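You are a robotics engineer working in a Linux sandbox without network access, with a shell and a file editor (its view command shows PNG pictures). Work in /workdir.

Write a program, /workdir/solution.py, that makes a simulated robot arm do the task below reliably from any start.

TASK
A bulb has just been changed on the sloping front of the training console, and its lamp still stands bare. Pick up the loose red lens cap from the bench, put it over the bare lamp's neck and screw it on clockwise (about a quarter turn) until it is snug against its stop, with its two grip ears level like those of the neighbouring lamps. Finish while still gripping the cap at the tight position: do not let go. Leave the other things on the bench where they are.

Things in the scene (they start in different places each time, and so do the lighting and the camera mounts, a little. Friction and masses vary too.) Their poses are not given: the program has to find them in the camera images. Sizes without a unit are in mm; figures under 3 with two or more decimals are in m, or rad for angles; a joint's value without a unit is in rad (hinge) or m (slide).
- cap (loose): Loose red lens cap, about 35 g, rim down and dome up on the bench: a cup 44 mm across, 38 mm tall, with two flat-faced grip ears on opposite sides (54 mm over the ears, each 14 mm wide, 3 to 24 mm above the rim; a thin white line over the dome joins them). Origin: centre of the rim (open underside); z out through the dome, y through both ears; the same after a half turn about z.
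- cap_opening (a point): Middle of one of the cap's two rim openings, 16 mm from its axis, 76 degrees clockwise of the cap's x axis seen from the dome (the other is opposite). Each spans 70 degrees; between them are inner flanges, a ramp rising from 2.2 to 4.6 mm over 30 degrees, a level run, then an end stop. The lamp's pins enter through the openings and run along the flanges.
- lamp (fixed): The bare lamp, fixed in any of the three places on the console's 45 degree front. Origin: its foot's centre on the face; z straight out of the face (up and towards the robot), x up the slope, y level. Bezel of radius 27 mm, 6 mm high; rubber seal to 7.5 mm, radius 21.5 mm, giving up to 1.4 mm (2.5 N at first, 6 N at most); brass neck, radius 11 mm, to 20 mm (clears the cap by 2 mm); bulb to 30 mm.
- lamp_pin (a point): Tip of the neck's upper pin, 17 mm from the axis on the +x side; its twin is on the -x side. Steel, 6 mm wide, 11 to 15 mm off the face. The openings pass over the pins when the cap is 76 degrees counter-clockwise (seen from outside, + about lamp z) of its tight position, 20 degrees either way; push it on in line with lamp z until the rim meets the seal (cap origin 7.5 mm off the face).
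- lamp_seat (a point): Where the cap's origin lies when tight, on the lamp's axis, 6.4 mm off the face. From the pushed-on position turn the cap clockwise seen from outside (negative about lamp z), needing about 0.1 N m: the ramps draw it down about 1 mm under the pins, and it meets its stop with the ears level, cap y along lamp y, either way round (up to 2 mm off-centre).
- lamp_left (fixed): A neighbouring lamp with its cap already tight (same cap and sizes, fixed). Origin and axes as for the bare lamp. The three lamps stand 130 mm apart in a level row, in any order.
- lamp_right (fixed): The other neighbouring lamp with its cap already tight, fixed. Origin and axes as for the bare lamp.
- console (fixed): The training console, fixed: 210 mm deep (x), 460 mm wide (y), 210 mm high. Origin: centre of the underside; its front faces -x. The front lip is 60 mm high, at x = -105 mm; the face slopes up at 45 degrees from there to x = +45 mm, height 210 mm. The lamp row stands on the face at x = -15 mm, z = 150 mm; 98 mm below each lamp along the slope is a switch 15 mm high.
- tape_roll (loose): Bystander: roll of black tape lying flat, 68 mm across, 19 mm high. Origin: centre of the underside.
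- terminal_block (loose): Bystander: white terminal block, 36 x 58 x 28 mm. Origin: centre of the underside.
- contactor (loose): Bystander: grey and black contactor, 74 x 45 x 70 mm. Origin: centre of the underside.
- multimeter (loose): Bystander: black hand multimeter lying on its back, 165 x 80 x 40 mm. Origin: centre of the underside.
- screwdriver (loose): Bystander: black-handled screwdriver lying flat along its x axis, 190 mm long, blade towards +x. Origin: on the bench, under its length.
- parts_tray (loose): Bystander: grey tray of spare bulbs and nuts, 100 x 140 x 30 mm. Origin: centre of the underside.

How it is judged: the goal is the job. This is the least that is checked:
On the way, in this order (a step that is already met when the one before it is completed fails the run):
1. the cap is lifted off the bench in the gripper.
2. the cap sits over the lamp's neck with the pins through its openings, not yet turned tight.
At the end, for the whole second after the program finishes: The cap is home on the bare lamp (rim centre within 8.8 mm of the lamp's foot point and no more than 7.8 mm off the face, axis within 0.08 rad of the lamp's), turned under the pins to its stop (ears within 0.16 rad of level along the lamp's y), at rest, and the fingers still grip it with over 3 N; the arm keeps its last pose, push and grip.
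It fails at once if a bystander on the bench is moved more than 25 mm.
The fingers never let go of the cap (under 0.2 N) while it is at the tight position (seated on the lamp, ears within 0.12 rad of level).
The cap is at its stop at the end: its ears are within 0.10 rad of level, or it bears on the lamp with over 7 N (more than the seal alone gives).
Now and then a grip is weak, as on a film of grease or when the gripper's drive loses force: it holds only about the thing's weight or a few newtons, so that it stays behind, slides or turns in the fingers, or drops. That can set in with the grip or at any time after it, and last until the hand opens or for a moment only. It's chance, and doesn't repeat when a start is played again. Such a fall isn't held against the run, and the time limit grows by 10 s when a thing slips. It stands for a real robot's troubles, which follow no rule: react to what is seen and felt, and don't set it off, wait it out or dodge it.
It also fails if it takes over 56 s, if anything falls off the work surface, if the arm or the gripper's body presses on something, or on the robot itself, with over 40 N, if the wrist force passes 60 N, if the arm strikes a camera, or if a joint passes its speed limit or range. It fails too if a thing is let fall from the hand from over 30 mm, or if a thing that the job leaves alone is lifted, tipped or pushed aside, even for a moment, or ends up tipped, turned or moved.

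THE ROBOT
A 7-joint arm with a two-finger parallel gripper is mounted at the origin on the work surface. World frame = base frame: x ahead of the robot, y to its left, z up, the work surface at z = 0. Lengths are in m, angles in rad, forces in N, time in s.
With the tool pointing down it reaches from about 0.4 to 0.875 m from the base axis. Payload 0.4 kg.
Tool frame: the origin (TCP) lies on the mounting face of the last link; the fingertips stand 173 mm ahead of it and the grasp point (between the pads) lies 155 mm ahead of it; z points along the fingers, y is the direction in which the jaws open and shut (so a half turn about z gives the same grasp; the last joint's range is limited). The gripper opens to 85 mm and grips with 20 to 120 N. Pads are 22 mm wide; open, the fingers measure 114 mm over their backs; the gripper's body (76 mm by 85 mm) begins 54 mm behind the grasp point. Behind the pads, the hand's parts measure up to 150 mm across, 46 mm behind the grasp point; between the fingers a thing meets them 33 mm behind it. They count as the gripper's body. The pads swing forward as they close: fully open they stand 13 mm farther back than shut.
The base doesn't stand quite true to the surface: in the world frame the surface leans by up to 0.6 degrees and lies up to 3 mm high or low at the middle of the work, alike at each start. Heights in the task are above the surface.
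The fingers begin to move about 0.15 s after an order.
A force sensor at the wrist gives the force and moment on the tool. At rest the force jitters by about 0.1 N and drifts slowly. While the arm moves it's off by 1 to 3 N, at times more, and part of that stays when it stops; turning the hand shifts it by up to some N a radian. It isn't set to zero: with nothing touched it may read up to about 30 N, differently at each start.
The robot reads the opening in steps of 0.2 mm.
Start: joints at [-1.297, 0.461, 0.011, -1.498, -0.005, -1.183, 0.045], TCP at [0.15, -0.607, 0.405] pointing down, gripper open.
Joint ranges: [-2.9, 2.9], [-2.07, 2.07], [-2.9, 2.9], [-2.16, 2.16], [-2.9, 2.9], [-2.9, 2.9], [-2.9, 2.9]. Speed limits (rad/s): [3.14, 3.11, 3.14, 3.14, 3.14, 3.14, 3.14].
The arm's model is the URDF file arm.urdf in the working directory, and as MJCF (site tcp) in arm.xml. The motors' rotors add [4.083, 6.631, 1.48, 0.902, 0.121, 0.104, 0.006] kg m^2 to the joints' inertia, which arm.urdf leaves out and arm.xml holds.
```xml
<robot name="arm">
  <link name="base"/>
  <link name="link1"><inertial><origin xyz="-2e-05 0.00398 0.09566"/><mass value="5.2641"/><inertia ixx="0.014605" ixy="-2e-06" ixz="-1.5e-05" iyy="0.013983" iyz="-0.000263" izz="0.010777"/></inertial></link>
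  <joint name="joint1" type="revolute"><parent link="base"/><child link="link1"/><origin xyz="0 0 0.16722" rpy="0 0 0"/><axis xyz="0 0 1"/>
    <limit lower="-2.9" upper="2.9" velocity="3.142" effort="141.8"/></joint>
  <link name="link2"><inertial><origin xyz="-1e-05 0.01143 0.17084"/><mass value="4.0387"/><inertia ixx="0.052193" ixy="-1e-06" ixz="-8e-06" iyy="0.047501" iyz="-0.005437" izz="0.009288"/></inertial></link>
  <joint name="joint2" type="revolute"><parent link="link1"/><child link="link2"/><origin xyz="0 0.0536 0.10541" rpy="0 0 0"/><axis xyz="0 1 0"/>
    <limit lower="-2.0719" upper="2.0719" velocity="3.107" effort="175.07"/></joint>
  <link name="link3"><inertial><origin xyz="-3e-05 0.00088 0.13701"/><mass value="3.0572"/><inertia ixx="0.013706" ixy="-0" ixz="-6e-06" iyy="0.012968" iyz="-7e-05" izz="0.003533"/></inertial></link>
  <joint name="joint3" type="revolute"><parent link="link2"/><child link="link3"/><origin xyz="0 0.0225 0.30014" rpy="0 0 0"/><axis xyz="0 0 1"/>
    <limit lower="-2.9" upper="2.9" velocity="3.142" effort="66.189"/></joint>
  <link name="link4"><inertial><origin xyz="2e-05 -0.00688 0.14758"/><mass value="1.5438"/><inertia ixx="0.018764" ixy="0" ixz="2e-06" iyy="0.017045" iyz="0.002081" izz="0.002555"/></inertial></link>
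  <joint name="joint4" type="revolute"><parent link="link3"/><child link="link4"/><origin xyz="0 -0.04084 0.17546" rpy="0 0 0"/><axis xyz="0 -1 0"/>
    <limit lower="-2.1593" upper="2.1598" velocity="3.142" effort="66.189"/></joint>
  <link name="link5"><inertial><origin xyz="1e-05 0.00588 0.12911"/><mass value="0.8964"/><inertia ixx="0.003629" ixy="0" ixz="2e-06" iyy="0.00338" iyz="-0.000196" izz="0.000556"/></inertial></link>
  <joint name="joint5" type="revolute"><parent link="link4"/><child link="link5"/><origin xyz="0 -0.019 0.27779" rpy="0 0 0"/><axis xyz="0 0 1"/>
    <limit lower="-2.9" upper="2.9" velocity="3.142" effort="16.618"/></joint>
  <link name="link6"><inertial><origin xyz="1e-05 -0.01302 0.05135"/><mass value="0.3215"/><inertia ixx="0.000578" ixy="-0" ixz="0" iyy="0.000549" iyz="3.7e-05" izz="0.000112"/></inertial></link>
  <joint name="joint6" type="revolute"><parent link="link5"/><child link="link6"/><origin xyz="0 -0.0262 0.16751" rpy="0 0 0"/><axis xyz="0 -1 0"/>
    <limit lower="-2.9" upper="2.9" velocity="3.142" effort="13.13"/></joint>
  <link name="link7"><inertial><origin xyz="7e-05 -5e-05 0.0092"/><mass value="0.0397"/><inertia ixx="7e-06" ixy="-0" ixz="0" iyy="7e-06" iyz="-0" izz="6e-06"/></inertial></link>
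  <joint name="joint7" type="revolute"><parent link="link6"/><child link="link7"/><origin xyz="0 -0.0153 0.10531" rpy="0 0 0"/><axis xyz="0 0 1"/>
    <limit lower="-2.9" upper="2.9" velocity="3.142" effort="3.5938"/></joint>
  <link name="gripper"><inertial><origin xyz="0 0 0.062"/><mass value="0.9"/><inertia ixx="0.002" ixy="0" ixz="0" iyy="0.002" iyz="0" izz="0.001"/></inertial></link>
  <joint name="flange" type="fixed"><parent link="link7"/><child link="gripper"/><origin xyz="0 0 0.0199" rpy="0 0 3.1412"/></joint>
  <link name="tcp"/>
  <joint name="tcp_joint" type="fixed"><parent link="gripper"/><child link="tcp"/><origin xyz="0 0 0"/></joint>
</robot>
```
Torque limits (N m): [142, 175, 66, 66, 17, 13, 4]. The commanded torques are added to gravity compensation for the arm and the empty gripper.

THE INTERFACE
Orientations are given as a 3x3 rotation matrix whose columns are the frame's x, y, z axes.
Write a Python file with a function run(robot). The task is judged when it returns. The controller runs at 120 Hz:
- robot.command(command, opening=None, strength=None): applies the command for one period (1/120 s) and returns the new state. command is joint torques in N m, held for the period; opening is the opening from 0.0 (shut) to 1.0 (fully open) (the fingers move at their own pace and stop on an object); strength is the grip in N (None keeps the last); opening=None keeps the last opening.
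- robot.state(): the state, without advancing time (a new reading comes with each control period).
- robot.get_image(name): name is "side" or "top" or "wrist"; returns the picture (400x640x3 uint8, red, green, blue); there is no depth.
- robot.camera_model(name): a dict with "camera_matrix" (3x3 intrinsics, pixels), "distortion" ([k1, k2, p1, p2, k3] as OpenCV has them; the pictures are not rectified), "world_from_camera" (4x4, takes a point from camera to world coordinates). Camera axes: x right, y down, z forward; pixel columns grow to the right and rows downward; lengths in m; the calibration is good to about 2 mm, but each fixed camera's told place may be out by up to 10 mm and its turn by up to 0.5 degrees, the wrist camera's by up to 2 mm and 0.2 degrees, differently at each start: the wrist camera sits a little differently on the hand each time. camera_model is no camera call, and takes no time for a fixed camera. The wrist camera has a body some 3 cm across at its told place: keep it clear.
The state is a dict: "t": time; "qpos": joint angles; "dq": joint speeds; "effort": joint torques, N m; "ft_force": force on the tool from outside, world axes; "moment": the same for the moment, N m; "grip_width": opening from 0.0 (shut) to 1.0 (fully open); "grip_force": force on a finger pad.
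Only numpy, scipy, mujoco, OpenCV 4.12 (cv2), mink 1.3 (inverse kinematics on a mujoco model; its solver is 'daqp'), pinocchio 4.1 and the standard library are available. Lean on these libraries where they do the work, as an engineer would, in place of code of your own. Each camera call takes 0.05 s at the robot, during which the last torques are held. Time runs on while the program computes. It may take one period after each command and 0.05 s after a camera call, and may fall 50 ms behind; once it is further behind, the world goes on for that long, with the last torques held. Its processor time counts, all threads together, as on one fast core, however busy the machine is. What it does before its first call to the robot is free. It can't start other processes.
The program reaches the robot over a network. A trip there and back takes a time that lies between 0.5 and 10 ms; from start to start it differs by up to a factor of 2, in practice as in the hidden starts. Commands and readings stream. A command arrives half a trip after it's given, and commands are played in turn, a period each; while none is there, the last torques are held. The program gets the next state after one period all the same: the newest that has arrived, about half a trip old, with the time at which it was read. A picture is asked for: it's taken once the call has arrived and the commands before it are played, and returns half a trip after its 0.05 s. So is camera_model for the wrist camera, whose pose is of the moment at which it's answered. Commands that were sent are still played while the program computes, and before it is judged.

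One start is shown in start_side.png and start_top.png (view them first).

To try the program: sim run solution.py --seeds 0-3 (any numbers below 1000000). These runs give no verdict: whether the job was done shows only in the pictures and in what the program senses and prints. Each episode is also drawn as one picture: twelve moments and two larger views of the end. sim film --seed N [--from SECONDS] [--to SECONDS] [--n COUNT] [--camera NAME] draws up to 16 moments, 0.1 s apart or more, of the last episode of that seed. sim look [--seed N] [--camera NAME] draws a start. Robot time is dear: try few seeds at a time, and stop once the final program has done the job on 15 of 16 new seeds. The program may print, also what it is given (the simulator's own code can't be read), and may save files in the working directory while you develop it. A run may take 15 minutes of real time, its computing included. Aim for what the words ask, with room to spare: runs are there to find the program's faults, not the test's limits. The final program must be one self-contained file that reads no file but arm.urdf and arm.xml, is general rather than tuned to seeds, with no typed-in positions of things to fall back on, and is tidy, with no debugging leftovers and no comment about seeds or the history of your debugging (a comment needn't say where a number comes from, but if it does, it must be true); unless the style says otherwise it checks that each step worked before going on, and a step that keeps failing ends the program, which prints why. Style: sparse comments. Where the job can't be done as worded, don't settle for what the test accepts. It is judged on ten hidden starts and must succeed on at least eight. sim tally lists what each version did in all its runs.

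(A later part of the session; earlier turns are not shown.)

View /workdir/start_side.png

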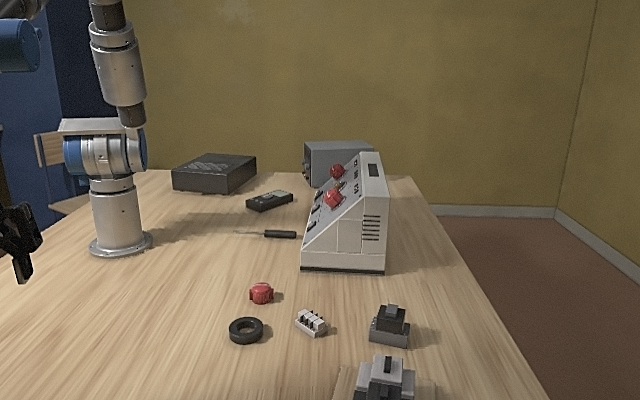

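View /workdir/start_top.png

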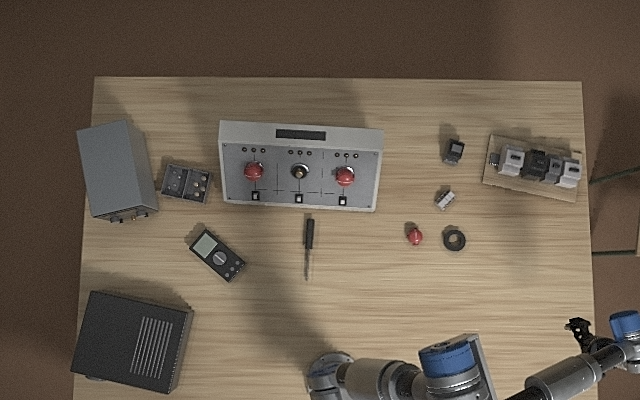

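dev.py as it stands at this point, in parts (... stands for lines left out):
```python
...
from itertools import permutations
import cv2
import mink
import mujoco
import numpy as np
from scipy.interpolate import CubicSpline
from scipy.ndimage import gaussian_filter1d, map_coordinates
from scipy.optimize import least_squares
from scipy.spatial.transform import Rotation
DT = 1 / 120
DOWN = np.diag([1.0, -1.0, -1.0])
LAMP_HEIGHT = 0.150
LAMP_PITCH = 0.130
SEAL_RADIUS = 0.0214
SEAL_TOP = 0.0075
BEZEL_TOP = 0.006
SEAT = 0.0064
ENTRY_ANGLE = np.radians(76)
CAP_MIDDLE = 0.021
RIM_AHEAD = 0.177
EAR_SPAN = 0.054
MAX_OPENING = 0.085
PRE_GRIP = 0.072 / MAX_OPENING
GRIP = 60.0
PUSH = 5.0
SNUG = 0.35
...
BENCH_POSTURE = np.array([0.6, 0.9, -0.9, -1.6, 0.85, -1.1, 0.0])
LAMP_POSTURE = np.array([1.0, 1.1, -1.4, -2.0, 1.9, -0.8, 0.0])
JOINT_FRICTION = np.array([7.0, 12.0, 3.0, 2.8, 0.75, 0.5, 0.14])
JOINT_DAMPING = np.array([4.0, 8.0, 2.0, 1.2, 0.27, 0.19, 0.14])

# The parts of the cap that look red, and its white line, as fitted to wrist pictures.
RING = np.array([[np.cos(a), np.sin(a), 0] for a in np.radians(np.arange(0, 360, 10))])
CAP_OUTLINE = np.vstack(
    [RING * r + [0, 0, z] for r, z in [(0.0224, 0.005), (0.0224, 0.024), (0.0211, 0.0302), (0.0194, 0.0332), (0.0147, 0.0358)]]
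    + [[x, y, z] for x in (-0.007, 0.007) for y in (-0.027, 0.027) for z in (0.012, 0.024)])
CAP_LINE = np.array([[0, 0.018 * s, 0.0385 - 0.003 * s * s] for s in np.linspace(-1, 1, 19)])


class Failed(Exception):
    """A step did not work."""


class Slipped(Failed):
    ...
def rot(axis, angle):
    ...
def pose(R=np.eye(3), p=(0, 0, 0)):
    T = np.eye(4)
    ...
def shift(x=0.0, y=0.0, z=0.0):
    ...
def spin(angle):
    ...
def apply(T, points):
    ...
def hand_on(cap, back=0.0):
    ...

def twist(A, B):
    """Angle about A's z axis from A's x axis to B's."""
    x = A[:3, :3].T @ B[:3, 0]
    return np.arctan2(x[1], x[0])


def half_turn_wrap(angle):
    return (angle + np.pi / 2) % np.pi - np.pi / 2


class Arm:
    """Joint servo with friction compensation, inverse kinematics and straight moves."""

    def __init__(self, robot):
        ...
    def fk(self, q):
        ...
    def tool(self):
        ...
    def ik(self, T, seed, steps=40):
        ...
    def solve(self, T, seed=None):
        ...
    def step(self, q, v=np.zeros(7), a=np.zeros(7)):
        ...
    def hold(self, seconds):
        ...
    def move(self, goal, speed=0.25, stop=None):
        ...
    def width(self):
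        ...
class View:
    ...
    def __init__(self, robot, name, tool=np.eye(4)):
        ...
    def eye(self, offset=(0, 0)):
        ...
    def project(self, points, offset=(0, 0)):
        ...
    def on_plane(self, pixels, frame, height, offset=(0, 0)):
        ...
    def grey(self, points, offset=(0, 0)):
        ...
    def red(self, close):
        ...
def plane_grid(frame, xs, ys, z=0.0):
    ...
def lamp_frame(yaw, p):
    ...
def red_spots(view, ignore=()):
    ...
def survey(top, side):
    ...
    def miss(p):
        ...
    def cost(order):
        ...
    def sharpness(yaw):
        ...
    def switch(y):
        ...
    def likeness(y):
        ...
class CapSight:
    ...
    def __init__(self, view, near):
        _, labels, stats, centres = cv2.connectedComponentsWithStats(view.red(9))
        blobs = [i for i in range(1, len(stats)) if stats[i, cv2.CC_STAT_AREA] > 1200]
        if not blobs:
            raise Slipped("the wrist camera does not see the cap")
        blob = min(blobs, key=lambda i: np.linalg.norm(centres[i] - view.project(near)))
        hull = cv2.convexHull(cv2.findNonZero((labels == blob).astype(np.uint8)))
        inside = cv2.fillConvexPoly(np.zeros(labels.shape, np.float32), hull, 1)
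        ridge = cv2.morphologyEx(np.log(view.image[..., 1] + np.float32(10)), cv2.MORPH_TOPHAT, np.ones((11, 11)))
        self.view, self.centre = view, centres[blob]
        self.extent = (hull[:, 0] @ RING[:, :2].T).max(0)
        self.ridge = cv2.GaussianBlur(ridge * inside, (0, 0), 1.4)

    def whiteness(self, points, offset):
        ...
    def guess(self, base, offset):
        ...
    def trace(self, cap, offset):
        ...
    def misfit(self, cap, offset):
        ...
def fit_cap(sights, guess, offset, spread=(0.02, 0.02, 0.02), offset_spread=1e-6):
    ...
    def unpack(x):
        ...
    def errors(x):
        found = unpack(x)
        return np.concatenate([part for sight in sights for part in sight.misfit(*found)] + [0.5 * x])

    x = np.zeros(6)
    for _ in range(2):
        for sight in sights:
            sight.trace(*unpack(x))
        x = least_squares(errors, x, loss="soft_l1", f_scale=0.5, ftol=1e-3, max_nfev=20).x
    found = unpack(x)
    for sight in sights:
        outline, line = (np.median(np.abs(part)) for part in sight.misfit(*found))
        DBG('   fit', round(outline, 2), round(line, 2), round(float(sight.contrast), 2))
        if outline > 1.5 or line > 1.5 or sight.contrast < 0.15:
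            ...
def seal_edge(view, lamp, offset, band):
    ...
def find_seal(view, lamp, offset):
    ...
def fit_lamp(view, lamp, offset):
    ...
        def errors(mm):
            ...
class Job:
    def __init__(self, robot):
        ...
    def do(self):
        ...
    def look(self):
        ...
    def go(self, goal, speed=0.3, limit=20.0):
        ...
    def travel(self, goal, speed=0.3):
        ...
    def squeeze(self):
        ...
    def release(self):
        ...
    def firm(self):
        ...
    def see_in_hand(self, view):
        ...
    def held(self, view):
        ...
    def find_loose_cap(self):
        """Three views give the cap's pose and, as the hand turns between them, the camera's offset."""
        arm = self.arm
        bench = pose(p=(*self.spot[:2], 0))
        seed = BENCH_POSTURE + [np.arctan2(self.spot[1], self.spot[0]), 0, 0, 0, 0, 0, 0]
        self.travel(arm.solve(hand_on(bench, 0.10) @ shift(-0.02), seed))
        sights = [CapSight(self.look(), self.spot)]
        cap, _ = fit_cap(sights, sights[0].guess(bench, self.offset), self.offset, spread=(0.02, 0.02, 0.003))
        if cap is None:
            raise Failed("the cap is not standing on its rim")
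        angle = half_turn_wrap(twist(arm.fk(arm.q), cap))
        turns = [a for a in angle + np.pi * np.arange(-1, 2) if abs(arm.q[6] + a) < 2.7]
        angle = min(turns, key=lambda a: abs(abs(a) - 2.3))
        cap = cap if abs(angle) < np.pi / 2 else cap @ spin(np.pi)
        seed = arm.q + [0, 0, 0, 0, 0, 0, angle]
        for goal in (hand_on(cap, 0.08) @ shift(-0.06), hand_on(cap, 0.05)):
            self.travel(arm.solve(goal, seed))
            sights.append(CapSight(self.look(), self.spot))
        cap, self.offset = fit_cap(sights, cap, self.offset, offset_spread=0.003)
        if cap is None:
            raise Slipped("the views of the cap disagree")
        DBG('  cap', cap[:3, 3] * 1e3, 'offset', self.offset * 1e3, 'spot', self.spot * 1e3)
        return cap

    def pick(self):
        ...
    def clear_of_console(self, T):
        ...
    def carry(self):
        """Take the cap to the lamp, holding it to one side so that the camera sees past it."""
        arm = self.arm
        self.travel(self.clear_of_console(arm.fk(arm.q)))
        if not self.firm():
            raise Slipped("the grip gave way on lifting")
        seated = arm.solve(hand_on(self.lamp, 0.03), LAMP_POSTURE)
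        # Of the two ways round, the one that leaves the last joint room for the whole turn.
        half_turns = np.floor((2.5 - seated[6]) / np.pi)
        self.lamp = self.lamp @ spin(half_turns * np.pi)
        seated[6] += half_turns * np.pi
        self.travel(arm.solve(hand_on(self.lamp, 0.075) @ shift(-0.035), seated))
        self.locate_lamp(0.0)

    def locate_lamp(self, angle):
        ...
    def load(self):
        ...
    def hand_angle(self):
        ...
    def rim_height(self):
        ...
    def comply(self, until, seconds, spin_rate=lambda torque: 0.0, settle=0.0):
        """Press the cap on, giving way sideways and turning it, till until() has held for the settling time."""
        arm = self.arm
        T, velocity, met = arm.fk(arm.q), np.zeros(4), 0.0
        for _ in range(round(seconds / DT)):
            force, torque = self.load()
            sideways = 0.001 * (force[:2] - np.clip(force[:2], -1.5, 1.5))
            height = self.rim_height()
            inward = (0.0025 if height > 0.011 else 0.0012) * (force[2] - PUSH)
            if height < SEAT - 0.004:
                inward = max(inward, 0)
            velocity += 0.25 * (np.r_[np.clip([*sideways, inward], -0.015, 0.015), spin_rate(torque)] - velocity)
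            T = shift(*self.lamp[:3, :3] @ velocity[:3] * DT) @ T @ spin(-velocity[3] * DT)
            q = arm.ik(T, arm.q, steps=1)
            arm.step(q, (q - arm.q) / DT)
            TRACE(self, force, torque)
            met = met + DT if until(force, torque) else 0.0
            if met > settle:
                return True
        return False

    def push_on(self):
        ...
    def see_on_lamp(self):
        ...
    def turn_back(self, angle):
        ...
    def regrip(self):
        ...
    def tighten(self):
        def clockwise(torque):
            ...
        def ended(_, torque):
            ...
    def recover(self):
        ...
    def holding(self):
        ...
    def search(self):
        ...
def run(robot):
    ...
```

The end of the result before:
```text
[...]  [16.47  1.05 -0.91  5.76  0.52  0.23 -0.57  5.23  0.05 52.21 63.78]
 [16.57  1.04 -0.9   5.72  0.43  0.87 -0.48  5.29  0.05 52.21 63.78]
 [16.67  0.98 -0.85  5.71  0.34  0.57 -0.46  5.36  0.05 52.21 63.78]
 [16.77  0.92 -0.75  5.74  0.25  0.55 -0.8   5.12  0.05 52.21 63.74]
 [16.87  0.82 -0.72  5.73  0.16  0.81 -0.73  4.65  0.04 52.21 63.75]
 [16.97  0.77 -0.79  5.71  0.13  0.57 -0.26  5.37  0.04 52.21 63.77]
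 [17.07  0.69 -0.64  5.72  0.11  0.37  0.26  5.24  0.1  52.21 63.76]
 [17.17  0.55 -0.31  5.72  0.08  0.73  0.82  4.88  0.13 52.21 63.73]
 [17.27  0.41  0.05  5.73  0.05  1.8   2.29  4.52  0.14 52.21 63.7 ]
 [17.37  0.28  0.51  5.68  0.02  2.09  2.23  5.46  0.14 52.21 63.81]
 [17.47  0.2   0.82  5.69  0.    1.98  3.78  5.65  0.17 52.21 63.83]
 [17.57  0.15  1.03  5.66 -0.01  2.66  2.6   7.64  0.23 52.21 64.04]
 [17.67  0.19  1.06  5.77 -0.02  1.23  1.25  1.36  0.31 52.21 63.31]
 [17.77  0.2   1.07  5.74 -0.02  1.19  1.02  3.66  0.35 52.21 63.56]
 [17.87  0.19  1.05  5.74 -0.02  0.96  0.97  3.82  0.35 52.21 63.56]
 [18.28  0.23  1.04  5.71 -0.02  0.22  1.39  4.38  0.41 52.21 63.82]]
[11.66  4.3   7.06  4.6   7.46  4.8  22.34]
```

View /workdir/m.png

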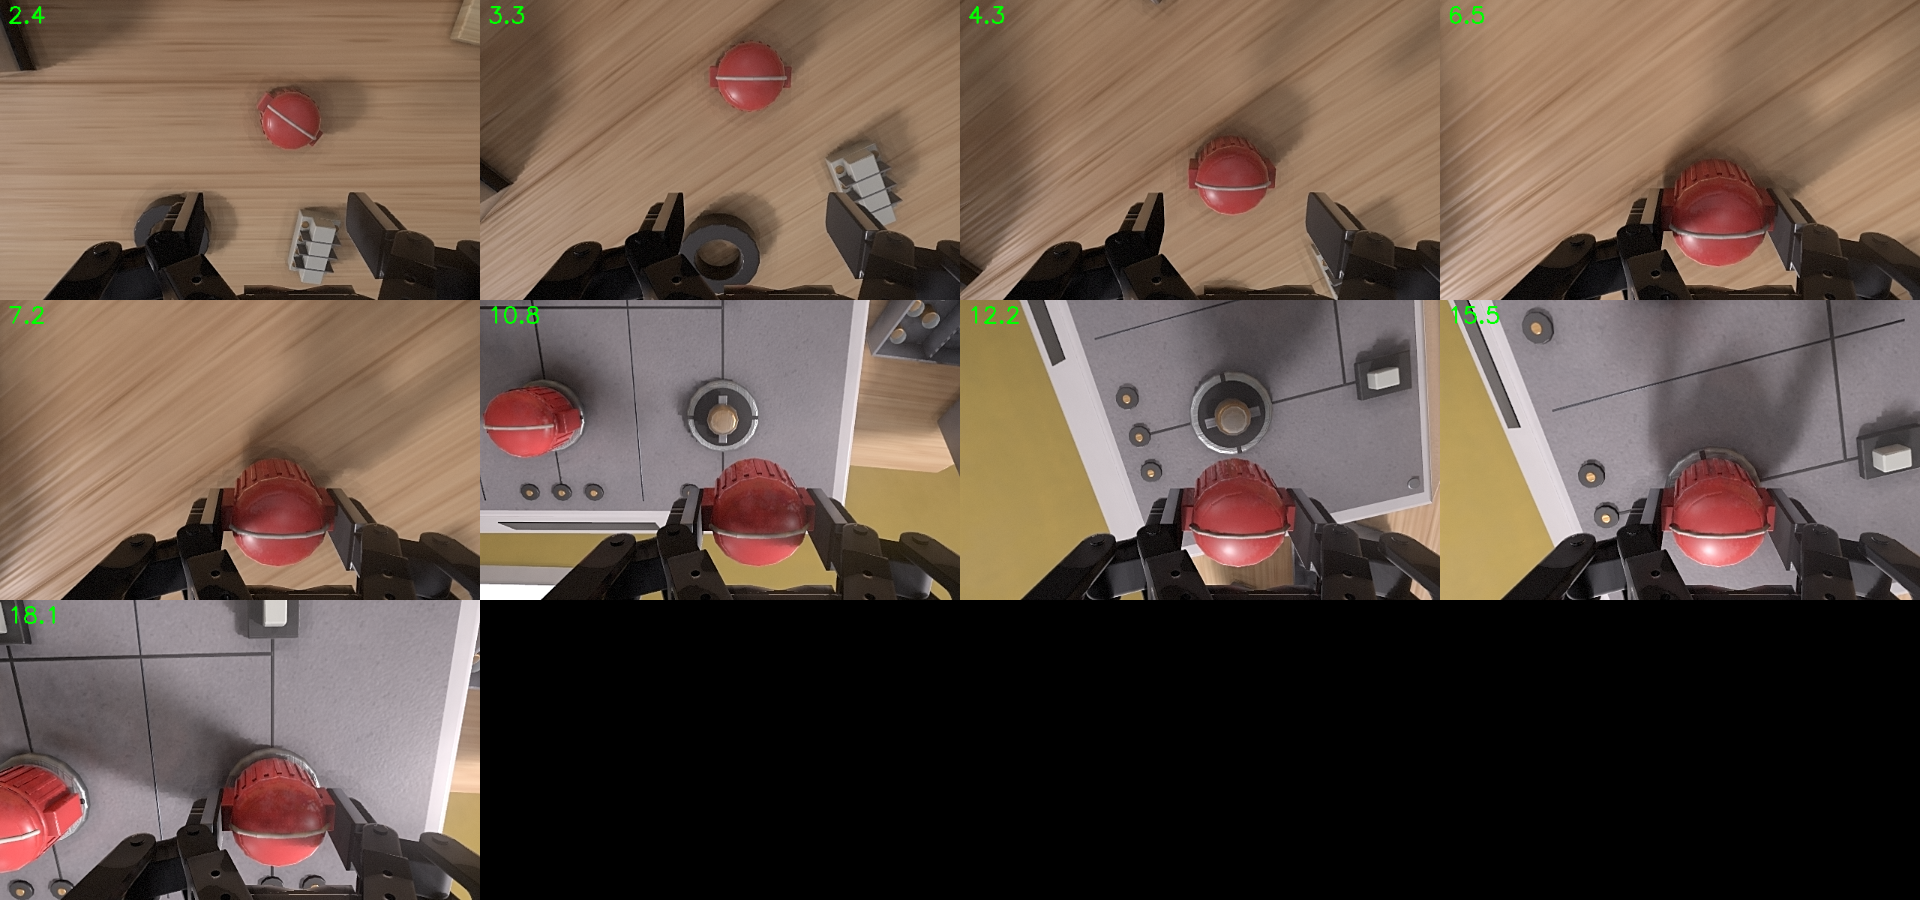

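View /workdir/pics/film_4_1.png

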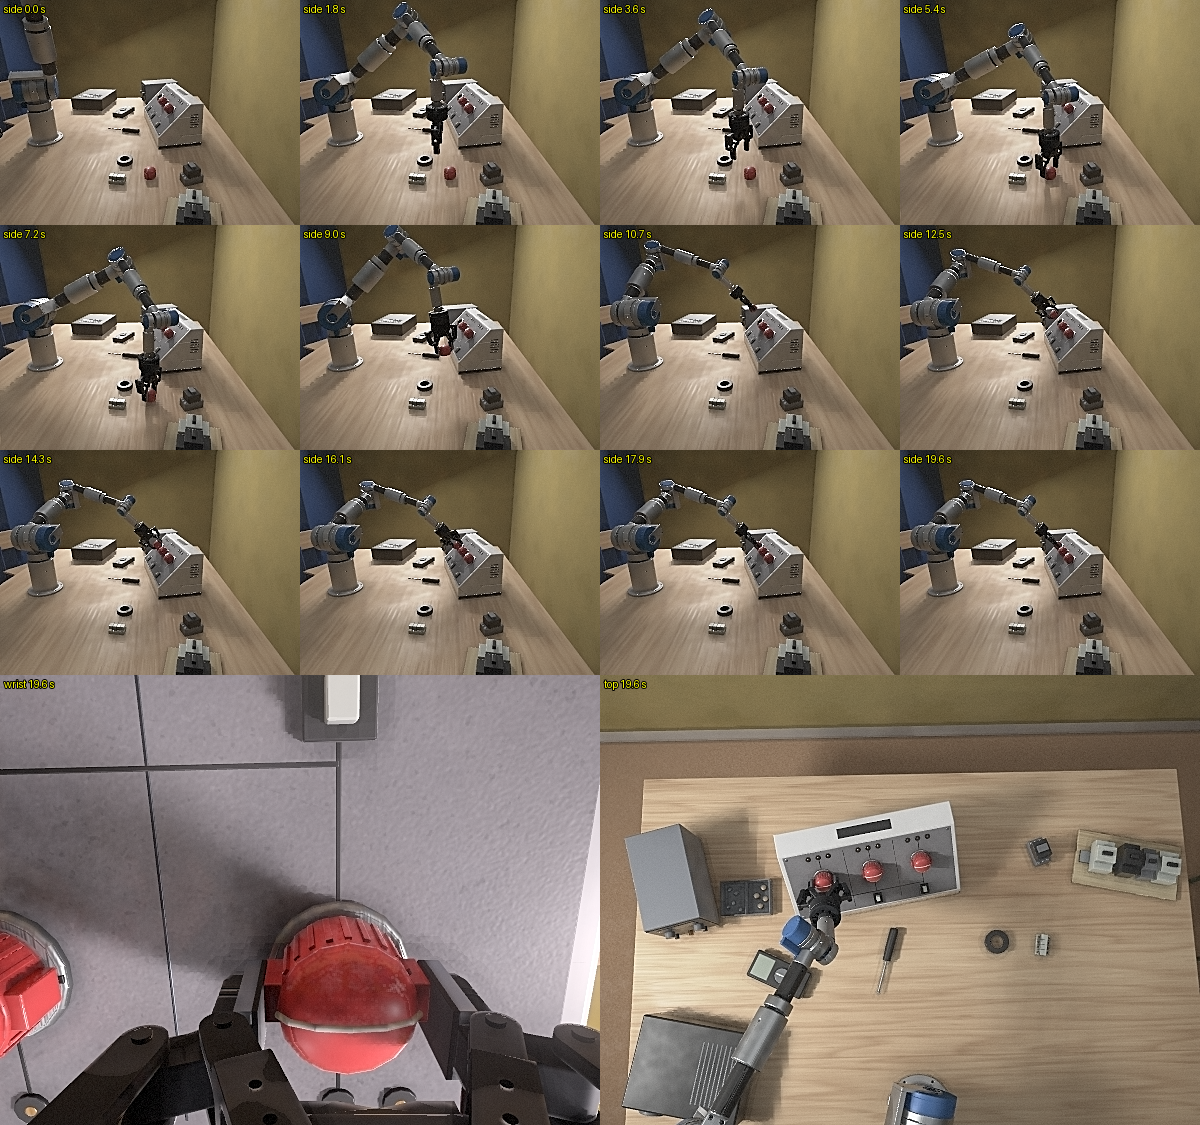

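```bash
cd /workdir; cat > a.py <<'E'
exec(open('dev.py').read());exec(open('off.py').read())
def DBG(*a):pass
V,L=load(1)
t=L[:,0];q=L[:,1:8];qm=L[:,8:15];F=L[:,29:32]
for a in np.arange(5.3,7.3,.15): i=np.searchsorted(t,a);print(L[i,[0,29,30,31,35,36]])
i0=np.searchsorted(t,15.57)
for i in range(i0,len(t),16): print(t[i].round(2),(q[i]-q[i0])[:6]*1e3,(q[i]-qm[i])*1e3,F[i])
np.set_printoptions(precision=1)
off=np.array([-.00073,.00168])
for v in V[4:]:
    if v is V[4]: continue
    e=v.tool@pose(DOWN,(0,0,RIM_AHEAD));s=CapSight(v,e[:3,3]);c,_=fit_cap([s],e,off,(.02,.02,1e-6));o,l=s.misfit(c,off);print(l);print(o)
cv2.imwrite('m.png',np.vstack([np.hstack([cv2.resize(v.image[200:370,280:480,::-1],None,fx=3,fy=3) for v in V[a:a+3]]) for a in (5,8)]))
E
python a.py
```

View /workdir/m.png

```text
[ 5.3   1.1  -4.86 -2.26  0.85  0.  ]
[ 5.45  1.29 -4.75 -2.66  0.85  0.  ]
[ 5.61  1.16 -4.44 -2.47  0.85  0.  ]
[ 5.76  1.04 -4.49 -2.28  0.85  0.  ]
[ 5.91  1.05 -4.48 -2.46  0.77  0.  ]
[ 6.06  3.4  -3.49 10.33  0.61 64.55]
[ 6.21  3.14 -3.76  9.64  0.61 64.52]
[ 6.36  3.17 -3.7   9.52  0.61 64.52]
[ 6.57  3.14 -3.69  9.53  0.61 64.52]
[ 6.66  0.38 -4.12 -3.68  0.61 63.19]
[ 6.81  1.41 -4.22 -2.98  0.61 63.19]
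[ 6.96  1.39 -4.36 -2.55  0.61 63.19]
[ 7.11  1.57 -4.3  -2.69  0.61 63.19]
[ 7.29  1.56 -4.58 -2.7   0.61 63.19]
15.58 [0. 0. 0. 0. 0. 0.] [-0.95  0.48  0.18  0.93 -0.37 -1.    7.65] [-1.81 -5.44  0.82]
15.71 [-0.32 -0.44  0.74  0.22 -0.03  0.69] [-0.1   0.01  0.88  1.17 -0.37 -0.08  6.14] [-4.   -5.22 -0.91]
15.84 [-0.71 -1.02  1.65  0.46 -0.1   1.56] [ 0.36 -0.55  1.74  0.88 -0.4   0.77 -0.8 ] [-4.31 -6.21 -0.97]
15.98 [-0.97 -1.82  2.56  0.61 -0.35  2.54] [ 0.15 -1.33  2.29  0.91 -0.67  1.62 -5.48] [-3.77 -6.57  0.25]
16.11 [-1.08 -2.86  3.45  0.64 -0.83  3.64] [ 0.06 -1.35  1.75  0.95 -1.13  2.68 -6.47] [-4.58 -7.18 -0.05]
16.24 [-1.1  -4.05  4.34  0.61 -1.44  4.81] [ 0.03 -0.53  0.95  0.92 -1.76  3.51 -6.46] [-4.31 -5.32  0.2 ]
16.38 [-1.13 -5.22  5.22  0.58 -2.04  5.98] [-0.   -0.08  0.31  0.87 -2.37  2.97 -5.99] [-4.65 -6.01  0.5 ]
16.51 [-1.13 -6.46  6.1   0.52 -2.69  7.17] [-0.01  0.07  0.01  0.68 -1.53  2.54 -6.46] [-5.2  -5.93 -0.36]
16.64 [-1.12 -7.69  6.98  0.46 -3.34  8.36] [-0.    0.09 -0.13  0.14 -0.13  1.93 -6.91] [-4.59 -5.38  0.12]
16.77 [-1.11 -8.92  7.85  0.39 -4.    9.55] [ 0.01  0.09 -0.22  0.02 -0.02  1.25 -6.92] [-4.56 -5.3  -0.63]
16.91 [-1.18 -9.46  8.32  0.41 -4.25 10.13] [-0.06  0.06 -0.2  -0.07 -0.23  0.88 -6.44] [-5.01 -5.76 -0.71]
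17.04 [-1.13 -9.65  8.39  0.37 -4.38 10.27] [ 0.   -0.13 -0.1  -0.12 -0.36  0.87  2.81] [-4.68 -6.06 -0.14]
17.18 [-1.09 -9.77  8.43  0.34 -4.46 10.36] [ 0.07 -0.23 -0.07 -0.08 -0.38 -0.47  8.78] [-4.59 -6.69 -0.98]
17.31 [-1.25 -9.65  8.46  0.35 -4.25 10.25] [ 0.03 -0.14 -0.04  0.03 -0.11 -2.05  6.96] [-4.96 -8.78 -1.88]
17.44 [-1.47 -9.73  8.48  0.07 -3.89 10.09] [ 0.35 -0.22  0.01 -0.2   0.29 -2.8   4.07] [-5.62 -9.57 -1.05]
17.58 [ -1.71 -10.15   8.5   -0.49  -3.58   9.92] [ 0.48 -0.59 -0.   -0.81  0.76 -3.14 11.21] [-7.51 -8.03 -0.09]
17.71 [-1.99 -9.73  8.5  -0.46 -3.02  9.63] [ 0.44  0.39 -0.07 -1.05  2.71 -3.06 18.32] [-4.38 -6.72 -2.92]
17.84 [-2.41 -8.92  8.5  -0.16 -2.27  9.2 ] [ 0.28  1.2  -0.03 -0.78  3.41 -2.89 17.8 ] [-4.17 -6.34 -1.64]
17.98 [-2.54 -8.69  8.5  -0.05 -2.07  9.07] [ 0.13  1.42 -0.02 -0.66  3.63 -2.98 17.79] [-4.15 -6.46 -1.53]
18.11 [-2.54 -8.69  8.5  -0.05 -2.07  9.07] [ 0.12  1.42 -0.01 -0.67  3.64 -3.01 15.53] [-4.05 -6.36 -1.55]
18.31 [-2.64 -8.51  8.5   0.03 -1.91  8.98] [ 0.    1.07  0.21 -0.65  3.73 -2.87  8.47] [-6.79 -6.3   4.79]
[-1.4 -1.  -0.4  0.4  0.8  0.6  0.6  0.7  1.   1.3  1.1  1.2  1.5  1.8 -5.9 -5.9 -6.1  0.1 -0.1]
[ 0.3  0.2  0.6  1.   1.2  0.5  0.9  0.7  1.   0.6  0.9  0.6  0.8 -0.  -0.4  0.1  0.6  1.1  0.7  0.5  0.  -0.1 -0.2 -0.2 -0.2 -0.3 -0.3 -0.2 -0.2 -0.1 -0.2 -0.1 -0.3
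 -0.7 -0.2  0. ]
[-1.3 -1.  -0.6  0.5  0.8  0.6  0.6  1.   1.   1.3  1.4  1.4  1.7  1.8 -5.7 -6.  -5.9  0.3  0. ]
[ 0.8  0.2  0.6  1.   1.2  0.5  0.9  0.6  1.   1.   0.9  0.6  0.8  0.4  0.7  0.9  0.8  0.7  0.7  0.1 -0.1 -0.2 -0.3 -0.1 -0.3 -0.4 -0.3 -0.1 -0.2 -0.2 -0.2 -0.1 -0.3
 -0.4  0.   0.4]
[-1.2 -0.9  0.   0.1  0.4  0.2  0.6  0.6  0.7  0.8  0.6  0.6  0.4  0.5  0.8  0.3 -0.2 -1.2 -1.9]
[ 1.   0.7  1.   1.3  1.5  0.5  1.   0.9  1.3  1.2  1.4  1.   1.2  1.   3.1  3.1  2.9  2.7  1.1  0.2 -0.1 -0.3 -0.4 -0.1 -0.2 -0.3 -0.3 -0.3 -0.3 -0.3 -0.3 -0.2 -0.3
 -0.2  0.2  0.6]
[-1.  -0.7 -0.   0.6  0.4  0.2  0.1  0.1  0.5  0.6  0.4  0.2  0.6  0.4  0.5  0.  -0.7 -0.9 -1.3]
[-0.3 -0.6 -0.   0.3  0.6 -0.1  0.4  0.7  1.2  1.6  2.2  1.7  0.9 -3.1 -3.  -2.2 -1.4 -0.7  0.3  0.9  0.1 -0.1 -0.2 -0.  -0.1 -0.3 -0.2 -0.3 -0.4 -0.4 -0.4 -0.4 -0.5
 -1.  -0.1 -0.2]
[-0.9 -0.6 -0.2  0.5  0.6  0.2  0.   0.1  0.5  0.7  0.5  0.3  0.4  0.6  0.7 -0.3 -0.8 -0.9 -1.6]
[-0.6 -0.9 -0.4  0.   0.4 -0.1  0.3  0.4  1.2  1.5  2.1  1.7 -1.  -4.9 -4.5 -3.4 -2.1 -0.8 -0.4  1.   0.2  0.  -0.2 -0.1 -0.3 -0.6 -0.7 -0.6 -0.5 -0.6 -0.7 -0.6 -0.8
 -2.  -0.5 -0.5]
[-1.1 -0.5 -0.1  0.5  0.6  0.1  0.1  0.5  0.6  0.9  0.7  0.2  0.3  0.6  0.7  0.2 -0.  -0.8 -1.3]
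[ 0.6  0.4  0.6  0.8  0.8  0.4  0.7  0.5  0.8  0.5  0.3  0.5  0.6  0.2  2.9  2.9  2.8  2.6  1.   0.2 -0.1 -0.3 -0.5 -0.4 -0.5 -0.6 -0.6 -0.4 -0.3 -0.1 -0.1 -0.1 -0.2
 -0.2  0.2  0.4]
```

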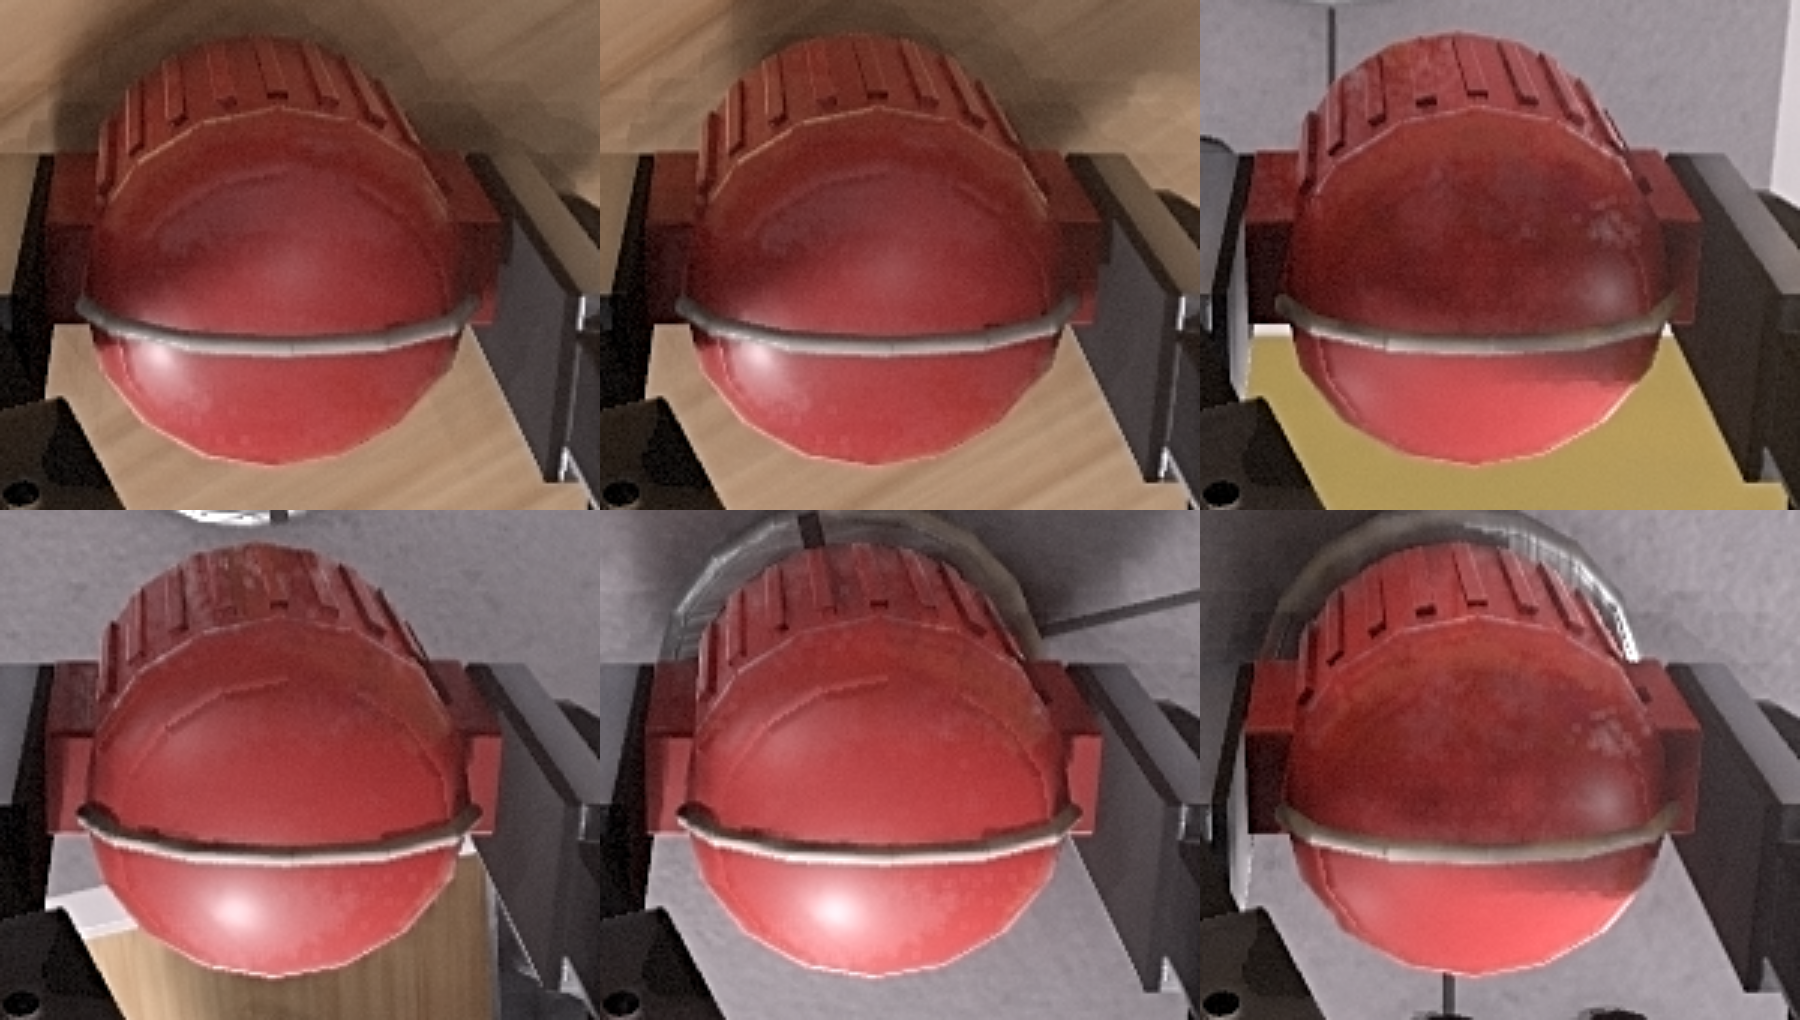

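```bash
cd /workdir; python - <<'E'
s=open('dev.py').read()
s=s.replace('''        ridge = cv2.morphologyEx(np.log(view.image[..., 1] + np.float32(10)), cv2.MORPH_TOPHAT, np.ones((11, 11)))
''','''        paleness = np.log((view.image[..., 1] + np.float32(10)) / (view.image[..., 0] + np.float32(10)))
        ridge = cv2.morphologyEx(cv2.blur(paleness, (3, 3)), cv2.MORPH_TOPHAT, np.ones((13, 13)))
''').replace("0.0385 - 0.003 * s","0.0385 - 0.0036 * s")
s=s.replace('''            q = arm.ik(T, arm.q, steps=1)
''','''            q = arm.ik(T, arm.q - np.eye(7)[6] * velocity[3] * DT, steps=1)
''')
s=s.replace('''        angle = half_turn_wrap(twist(arm.fk(arm.q), cap))
        turns = [a for a in angle + np.pi * np.arange(-1, 2) if abs(arm.q[6] + a) < 2.7]
        angle = min(turns, key=lambda a: abs(abs(a) - 2.3))
        cap = cap if abs(angle) < np.pi / 2 else cap @ spin(np.pi)
        seed = arm.q + [0, 0, 0, 0, 0, 0, angle]
''','''        cap, seed = way_round(cap, arm.solve(hand_on(cap, 0.05)))
''')
s=s.replace('''        self.travel(arm.solve(hand_on(bench, 0.10) @ shift(-0.02), seed))
''','''        first = arm.solve(hand_on(bench, 0.10) @ shift(-0.02), seed)
        first[6] = -1.8
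        self.travel(first)
''')
s=s.replace('''        seated = arm.solve(hand_on(self.lamp, 0.03), LAMP_POSTURE)
        # Of the two ways round, the one that leaves the last joint room for the whole turn.
        half_turns = np.floor((2.5 - seated[6]) / np.pi)
        self.lamp = self.lamp @ spin(half_turns * np.pi)
        seated[6] += half_turns * np.pi
''','''        self.lamp, seated = way_round(self.lamp, arm.solve(hand_on(self.lamp, 0.03), LAMP_POSTURE))
''')
s=s.replace('''def half_turn_wrap(angle):
    return (angle + np.pi / 2) % np.pi - np.pi / 2
''','''def way_round(frame, q):
    """Turn a frame and the hand on it by half turns, to leave the last joint room for the screwing."""
    angle = np.pi * np.floor((2.5 - q[6]) / np.pi)
    return frame @ spin(angle), q + np.eye(7)[6] * angle
''')
s=s.replace("outline > 1.5 or line > 1.5","outline > 2 or line > 2")
open('dev.py','w').write(s)
E
cat > a.py <<'E'
exec(open('dev.py').read());exec(open('off.py').read())
def DBG(*a):print(*a,end=' ')
V,L=load(1)
off=np.array([.0001,.0023])
for v in V[5:]:
    e=v.tool@pose(DOWN,(0,0,RIM_AHEAD));s=CapSight(v,e[:3,3]);c,_=fit_cap([s],e,off,(.02,.02,1e-6));o,l=s.misfit(c,off);print((np.linalg.inv(v.tool)@c)[:3,3]*1e3,twist(v.tool,c));print(l)
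V,L=load(0)
for idx in [range(8),(0,3,4),(0,5),(0,1,6),(0,2,5)]:
    S=[CapSight(V[2+i],[.57,-.33,.02]) for i in idx];c,o=fit_cap(S,S[0].guess(shift(.57,-.33),np.zeros(2)),np.zeros(2),offset_spread=.003);print('\n',c[:3,3]*1e3,o*1e3)
E
python a.py
```

```text
   fit 0.31 0.27 0.55 [  1.01  -0.03 177.  ] -0.005710852277521416
[-0.04 -0.32 -0.04  0.52  0.8   0.25  0.25 -0.02 -0.02  0.26 -0.01 -0.01  0.27  0.55  0.83  1.11  0.28 -0.54 -1.35]
   fit 0.42 0.34 0.55 [  1.06  -0.08 177.  ] -0.005061954476658306
[-0.22 -0.22  0.05  0.33  0.89  0.34  0.06  0.06  0.06  0.34  0.06  0.06  0.34  0.62  0.9   1.17  0.34 -0.48 -1.3 ]
   fit 0.59 0.25 0.49 [  1.24  -0.16 177.  ] 0.0020138698505053803
[-0.1  -0.36  0.21  0.77  0.79  0.25 -0.01  0.    0.02  0.03  0.05  0.06  0.36  0.65  0.66  0.4   0.41 -0.13 -0.66]
   fit 0.32 0.28 0.5 [  0.87  -0.4  177.  ] 0.0034878186704616044
[-0.28 -0.24 -0.21  0.38  0.41  0.17 -0.07 -0.04  0.28  0.31  0.35  0.38  0.69  1.    0.21 -0.04 -0.28 -0.52 -1.57]
   fit 0.57 0.28 0.5 [  0.91  -0.52 177.  ] 0.003801203490845647
[-0.09 -0.32 -0.28  0.04  0.64  0.13  0.17 -0.07  0.26  0.3   0.34  0.39  0.43  0.75  0.24 -0.27 -0.23 -0.46 -1.79]
   fit 0.36 0.24 0.49 [  1.3   -0.07 177.  ] 0.0007759668714322219
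[-0.07 -0.07 -0.06  0.5   0.51  0.24 -0.03 -0.03 -0.02  0.27 -0.   -0.28  0.01  0.57  0.58  0.31  0.31  0.04 -0.5 ]
   fit 0.35 0.01 0.43    fit 0.19 0.19 0.58    fit 0.33 0.22 0.43    fit 0.59 0.01 0.54    fit 0.23 0.23 0.46    fit 0.12 0.22 0.61    fit 0.2 0.45 0.62    fit 0.24 0.44 0.55 
 [ 570.37 -327.2     1.5 ] [-0.17  0.05]
   fit 0.3 0.02 0.43    fit 0.57 0.23 0.54    fit 0.2 0.45 0.47 
 [ 570.86 -327.35   -0.08] [0.74 0.12]
   fit 0.19 0.1 0.43    fit 0.24 0.11 0.61 
 [ 570.8  -326.46   -3.21] [ 1.54 -0.91]
   fit 0.33 0.15 0.43    fit 0.22 0.02 0.58    fit 0.18 0.02 0.62 
 [ 570.37 -327.04    1.16] [-0.2  -0.09]
   fit 0.37 0.17 0.43    fit 0.27 0.23 0.43    fit 0.16 0.16 0.61 
 [ 570.66 -327.36    1.15] [0.14 0.1 ]
```

```bash
cd /workdir; cat dev.py rec.py hooks.py > t.py; sim run t.py --seeds 10-15 | grep -v '  fit '
```

```text
seed 10: ran (21.48 s, 0.07 s of it while the program computed)
  peaks (forces smoothed over 0.04 s; joint_speed as a share of its limit): {'wrist_N': 14.04, 'joint_speed': 0.78}
  printed:
      cap [ 571.58 -333.36   -1.78] offset [1.33 2.35] spot [ 569.13 -328.9    21.  ]
      inhand 8.37 [  0.5    0.52 177.  ] 0.008 0.0524 65.096
      grip 0.0524 65.096
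      inhand 9.08 [  0.51   0.54 177.  ] 0.007 0.0524 63.5803
      inhand 12.78 [  0.42   0.62 177.  ] 0.003 0.0524 63.596
       ring 0.6762 -0.003 -0.002
       lamp [ 561.99  277.18 -347.19] 1.0
      inhand 14.25 [  0.4    1.43 177.  ] -0.012 0.0524 63.5895
       ring 0.7405 0.0 0.0
       lamp [ 562.37  277.55 -346.46] 1.0
      pushed 6.757 (array([0.06, 0.96, 3.82]), np.float64(-0.00116959907857701))
      inhand 17.52 [  0.34   0.6  177.  ] 0.003 0.0524 63.8652
      turned -0.0068 5.8703 (array([-1.14,  0.84,  3.22]), np.float64(0.3559893453329292))
      onlamp [-1.14 -1.12  4.78] -0.0081 -0.0131
    the cap is tight
    saved 2
seed 11: stopped at 56.00 s: out of time (56.0 s, 0.07 s of it while the program computed)
  peaks (forces smoothed over 0.04 s; joint_speed as a share of its limit): {'wrist_N': 15.36, 'joint_speed': 0.78}
  printed:
      cap [ 574.03 -333.74   -0.86] offset [1.5 0.3] spot [ 562.94 -334.6    21.  ]
      inhand 8.81 [  0.7   -0.06 177.  ] 0.006 0.0524 65.7659
      grip 0.0524 65.7659
      inhand 9.53 [  0.81   0.02 177.  ] 0.006 0.0522 64.1948
      inhand 13.81 [  0.6    0.12 177.  ] 0.001 0.0522 64.0734
       ring 0.7323 0.008 0.003
       lamp [ 525.92  320.67 -310.78] 1.0
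      inhand 15.32 [  0.6    1.57 177.  ] -0.023 0.0522 64.0607
    15.3 s: the cap moved in the fingers; starting over
      cap [ 573.81 -333.29   -0.87] offset [1.51 0.31] spot [ 565.29 -323.24   21.  ]
      inhand 32.06 [  0.63   0.08 177.  ] 0.003 0.0524 65.6059
      grip 0.0524 65.6059
      inhand 32.77 [  0.71   0.1  177.  ] 0.004 0.0524 64.136
      inhand 36.98 [  0.51   0.12 177.  ] 0.002 0.0524 64.0818
       ring 0.7525 0.0 0.0
       lamp [ 525.91  320.66 -310.91] 1.0
      inhand 38.49 [  0.5    1.54 177.  ] -0.024 0.0524 64.069
    38.5 s: the cap moved in the fingers; starting over
      cap [ 573.58 -332.86   -0.83] offset [1.47 0.38] spot [ 565.35 -320.49   21.  ]
      inhand 55.30 [  0.79   0.08 177.  ] 0.005 0.0522 64.4998
      grip 0.0522 64.4998
    saved 5
seed 12: ran (21.96 s, 0.07 s of it while the program computed)
  peaks (forces smoothed over 0.04 s; joint_speed as a share of its limit): {'wrist_N': 17.63, 'joint_speed': 0.77}
  printed:
      cap [ 443.21 -362.71   -0.24] offset [-0.91  1.42] spot [ 442.42 -352.58   21.  ]
      inhand 9.00 [  0.71   0.67 177.  ] -0.002 0.0522 64.3058
      grip 0.0522 64.3058
      inhand 9.72 [  0.83   0.6  177.  ] -0.001 0.0522 62.7219
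      inhand 13.32 [  0.7    0.43 177.  ] 0.001 0.0522 62.729
       ring 0.6691 0.0 0.004
       lamp [-533.09 -199.72 -315.96] 1.0
      inhand 14.66 [  0.37   1.78 177.  ] -0.016 0.0522 62.7269
       ring 0.7702 0.001 0.0
       lamp [-532.31 -199.67 -315.66] 1.0
      pushed 6.6483 (array([-0.29, -1.11,  3.78]), np.float64(0.02437881939729597))
      inhand 17.91 [  0.42   1.19 177.  ] -0.008 0.0522 63.1577
      turned -0.0155 6.0043 (array([-0.37,  1.36,  3.69]), np.float64(0.36225872175884455))
      onlamp [-2.33 -0.66  3.11] -0.0147 -0.0198
    the cap is tight
    saved 3
seed 13: stopped at 56.00 s: out of time (56.0 s, 0.07 s of it while the program computed)
  peaks (forces smoothed over 0.04 s; joint_speed as a share of its limit): {'wrist_N': 16.89, 'joint_speed': 0.78}
  printed:
      cap [ 560.1  -332.23    1.13] offset [-0.34 -0.54] spot [ 569.46 -326.92   21.  ]
      inhand 7.48 [  0.36   0.57 177.  ] -0.01 0.0522 64.8793
      grip 0.0522 64.8793
      inhand 8.20 [  0.39   0.66 177.  ] -0.01 0.0522 63.1295
      inhand 11.65 [  0.74  -1.05 177.  ] 0.011 0.0522 63.133
    11.7 s: the cap moved in the fingers; starting over
      cap [ 560.72 -331.89    1.05] offset [-0.31 -0.58] spot [ 564.19 -316.46   21.  ]
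      inhand 23.21 [  0.38   0.94 177.  ] -0.015 0.0522 64.1927
      grip 0.0522 64.1927
      inhand 23.93 [  0.42   0.65 177.  ] -0.012 0.0522 63.3019
      inhand 27.37 [  0.75  -1.   177.  ] 0.01 0.0522 63.3094
    27.4 s: the cap moved in the fingers; starting over
      cap [ 561.34 -331.6     1.03] offset [-0.34 -0.56] spot [ 559.14 -334.14   21.  ]
      inhand 39.08 [  0.42   0.96 177.  ] -0.015 0.0522 64.1995
      grip 0.0522 64.1995
      inhand 39.79 [  0.41   0.44 177.  ] -0.007 0.0522 63.3076
      inhand 43.23 [  0.71  -1.02 177.  ] 0.01 0.0522 63.3151
    43.2 s: the cap moved in the fingers; starting over
      cap [ 562.02 -331.29    1.08] offset [-0.36 -0.64] spot [ 565.66 -315.33   21.  ]
      inhand 54.79 [  0.36   0.87 177.  ] -0.013 0.0522 64.1589
      grip 0.0522 64.1589
      inhand 55.51 [  0.39   0.6  177.  ] -0.012 0.0522 63.2955
    saved 6
seed 14: ran (31.68 s, 0.11 s of it while the program computed)
  peaks (forces smoothed over 0.04 s; joint_speed as a share of its limit): {'wrist_N': 16.0, 'joint_speed': 0.78}
  printed:
      cap [ 446.5  -229.79   -0.53] offset [0.84 0.56] spot [ 444.94 -221.87   21.  ]
      inhand 8.50 [  0.07   0.39 177.  ] 0.0 0.0537 2.144
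      grip 0.0537 2.144
    8.5 s: the grip is not firm; starting over
      cap [ 446.38 -229.69   -0.69] offset [0.81 0.39] spot [ 447.43 -253.78   21.  ]
      inhand 19.25 [  0.25  -0.05 177.  ] 0.003 0.0524 62.4544
      grip 0.0524 62.4544
      inhand 19.97 [  0.27  -0.16 177.  ] 0.005 0.0522 62.6445
      inhand 23.03 [  0.32  -1.06 177.  ] 0.025 0.0522 62.6385
       ring 0.5704 -0.002 0.009
       lamp [-570.27  -92.06 -353.42] 0.9722
      inhand 24.38 [  0.21   0.1  177.  ] 0.0 0.0522 62.6412
       ring 0.7069 0.0 0.0
       lamp [-570.26  -91.99 -353.44] 1.0
      pushed 6.466 (array([-0.98, -0.42,  3.59]), np.float64(0.006771919669126613))
      inhand 27.68 [  0.17   0.07 177.  ] -0.001 0.0522 63.0063
      turned -0.0212 5.7356 (array([ 0.22, -0.11,  5.68]), np.float64(0.3583989270372249))
      onlamp [-1.41 -0.45  2.77] -0.0316 -0.0269
    the cap is tight
    saved 7
seed 15: ran (20.41 s, 0.07 s of it while the program computed)
  peaks (forces smoothed over 0.04 s; joint_speed as a share of its limit): {'wrist_N': 18.07, 'joint_speed': 0.77}
  printed:
      cap [ 431.68 -360.9    -0.19] offset [-0.16  2.53] spot [ 431.55 -354.68   21.  ]
      inhand 7.49 [  0.52  -0.37 177.  ] 0.01 0.0522 64.0995
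      grip 0.0522 64.0995
      inhand 8.21 [  0.54  -0.64 177.  ] 0.016 0.0522 62.6583
      inhand 11.78 [  0.83  -0.62 177.  ] 0.008 0.0522 62.6649
       ring 0.5719 -0.002 0.006
       lamp [-542.94 -219.61 -325.66] 0.9722
      inhand 13.11 [  0.58   0.82 177.  ] -0.012 0.0522 62.6657
       ring 0.7038 0.0 0.0
       lamp [-542.82 -219.66 -325.45] 1.0
      pushed 6.8297 (array([-0.37, -1.06,  3.77]), np.float64(0.02825661306747038))
      inhand 16.37 [  0.66  -0.01 177.  ] -0.001 0.0522 63.0414
      turned -0.0215 6.1037 (array([1.45, 3.12, 2.95]), np.float64(0.3624396778189932))
      onlamp [-0.92 -0.23  3.49] -0.0294 -0.0275
    the cap is tight
    saved 4
seed 10 drawn, picture: /workdir/pics/film_10_10.png
seed 11 drawn, picture: /workdir/pics/film_10_11.png
seed 12 drawn, picture: /workdir/pics/film_10_12.png
seed 13 drawn, picture: /workdir/pics/film_10_13.png
seed 14 drawn, picture: /workdir/pics/film_10_14.png
seed 15 drawn, picture: /workdir/pics/film_10_15.png
6 run
```

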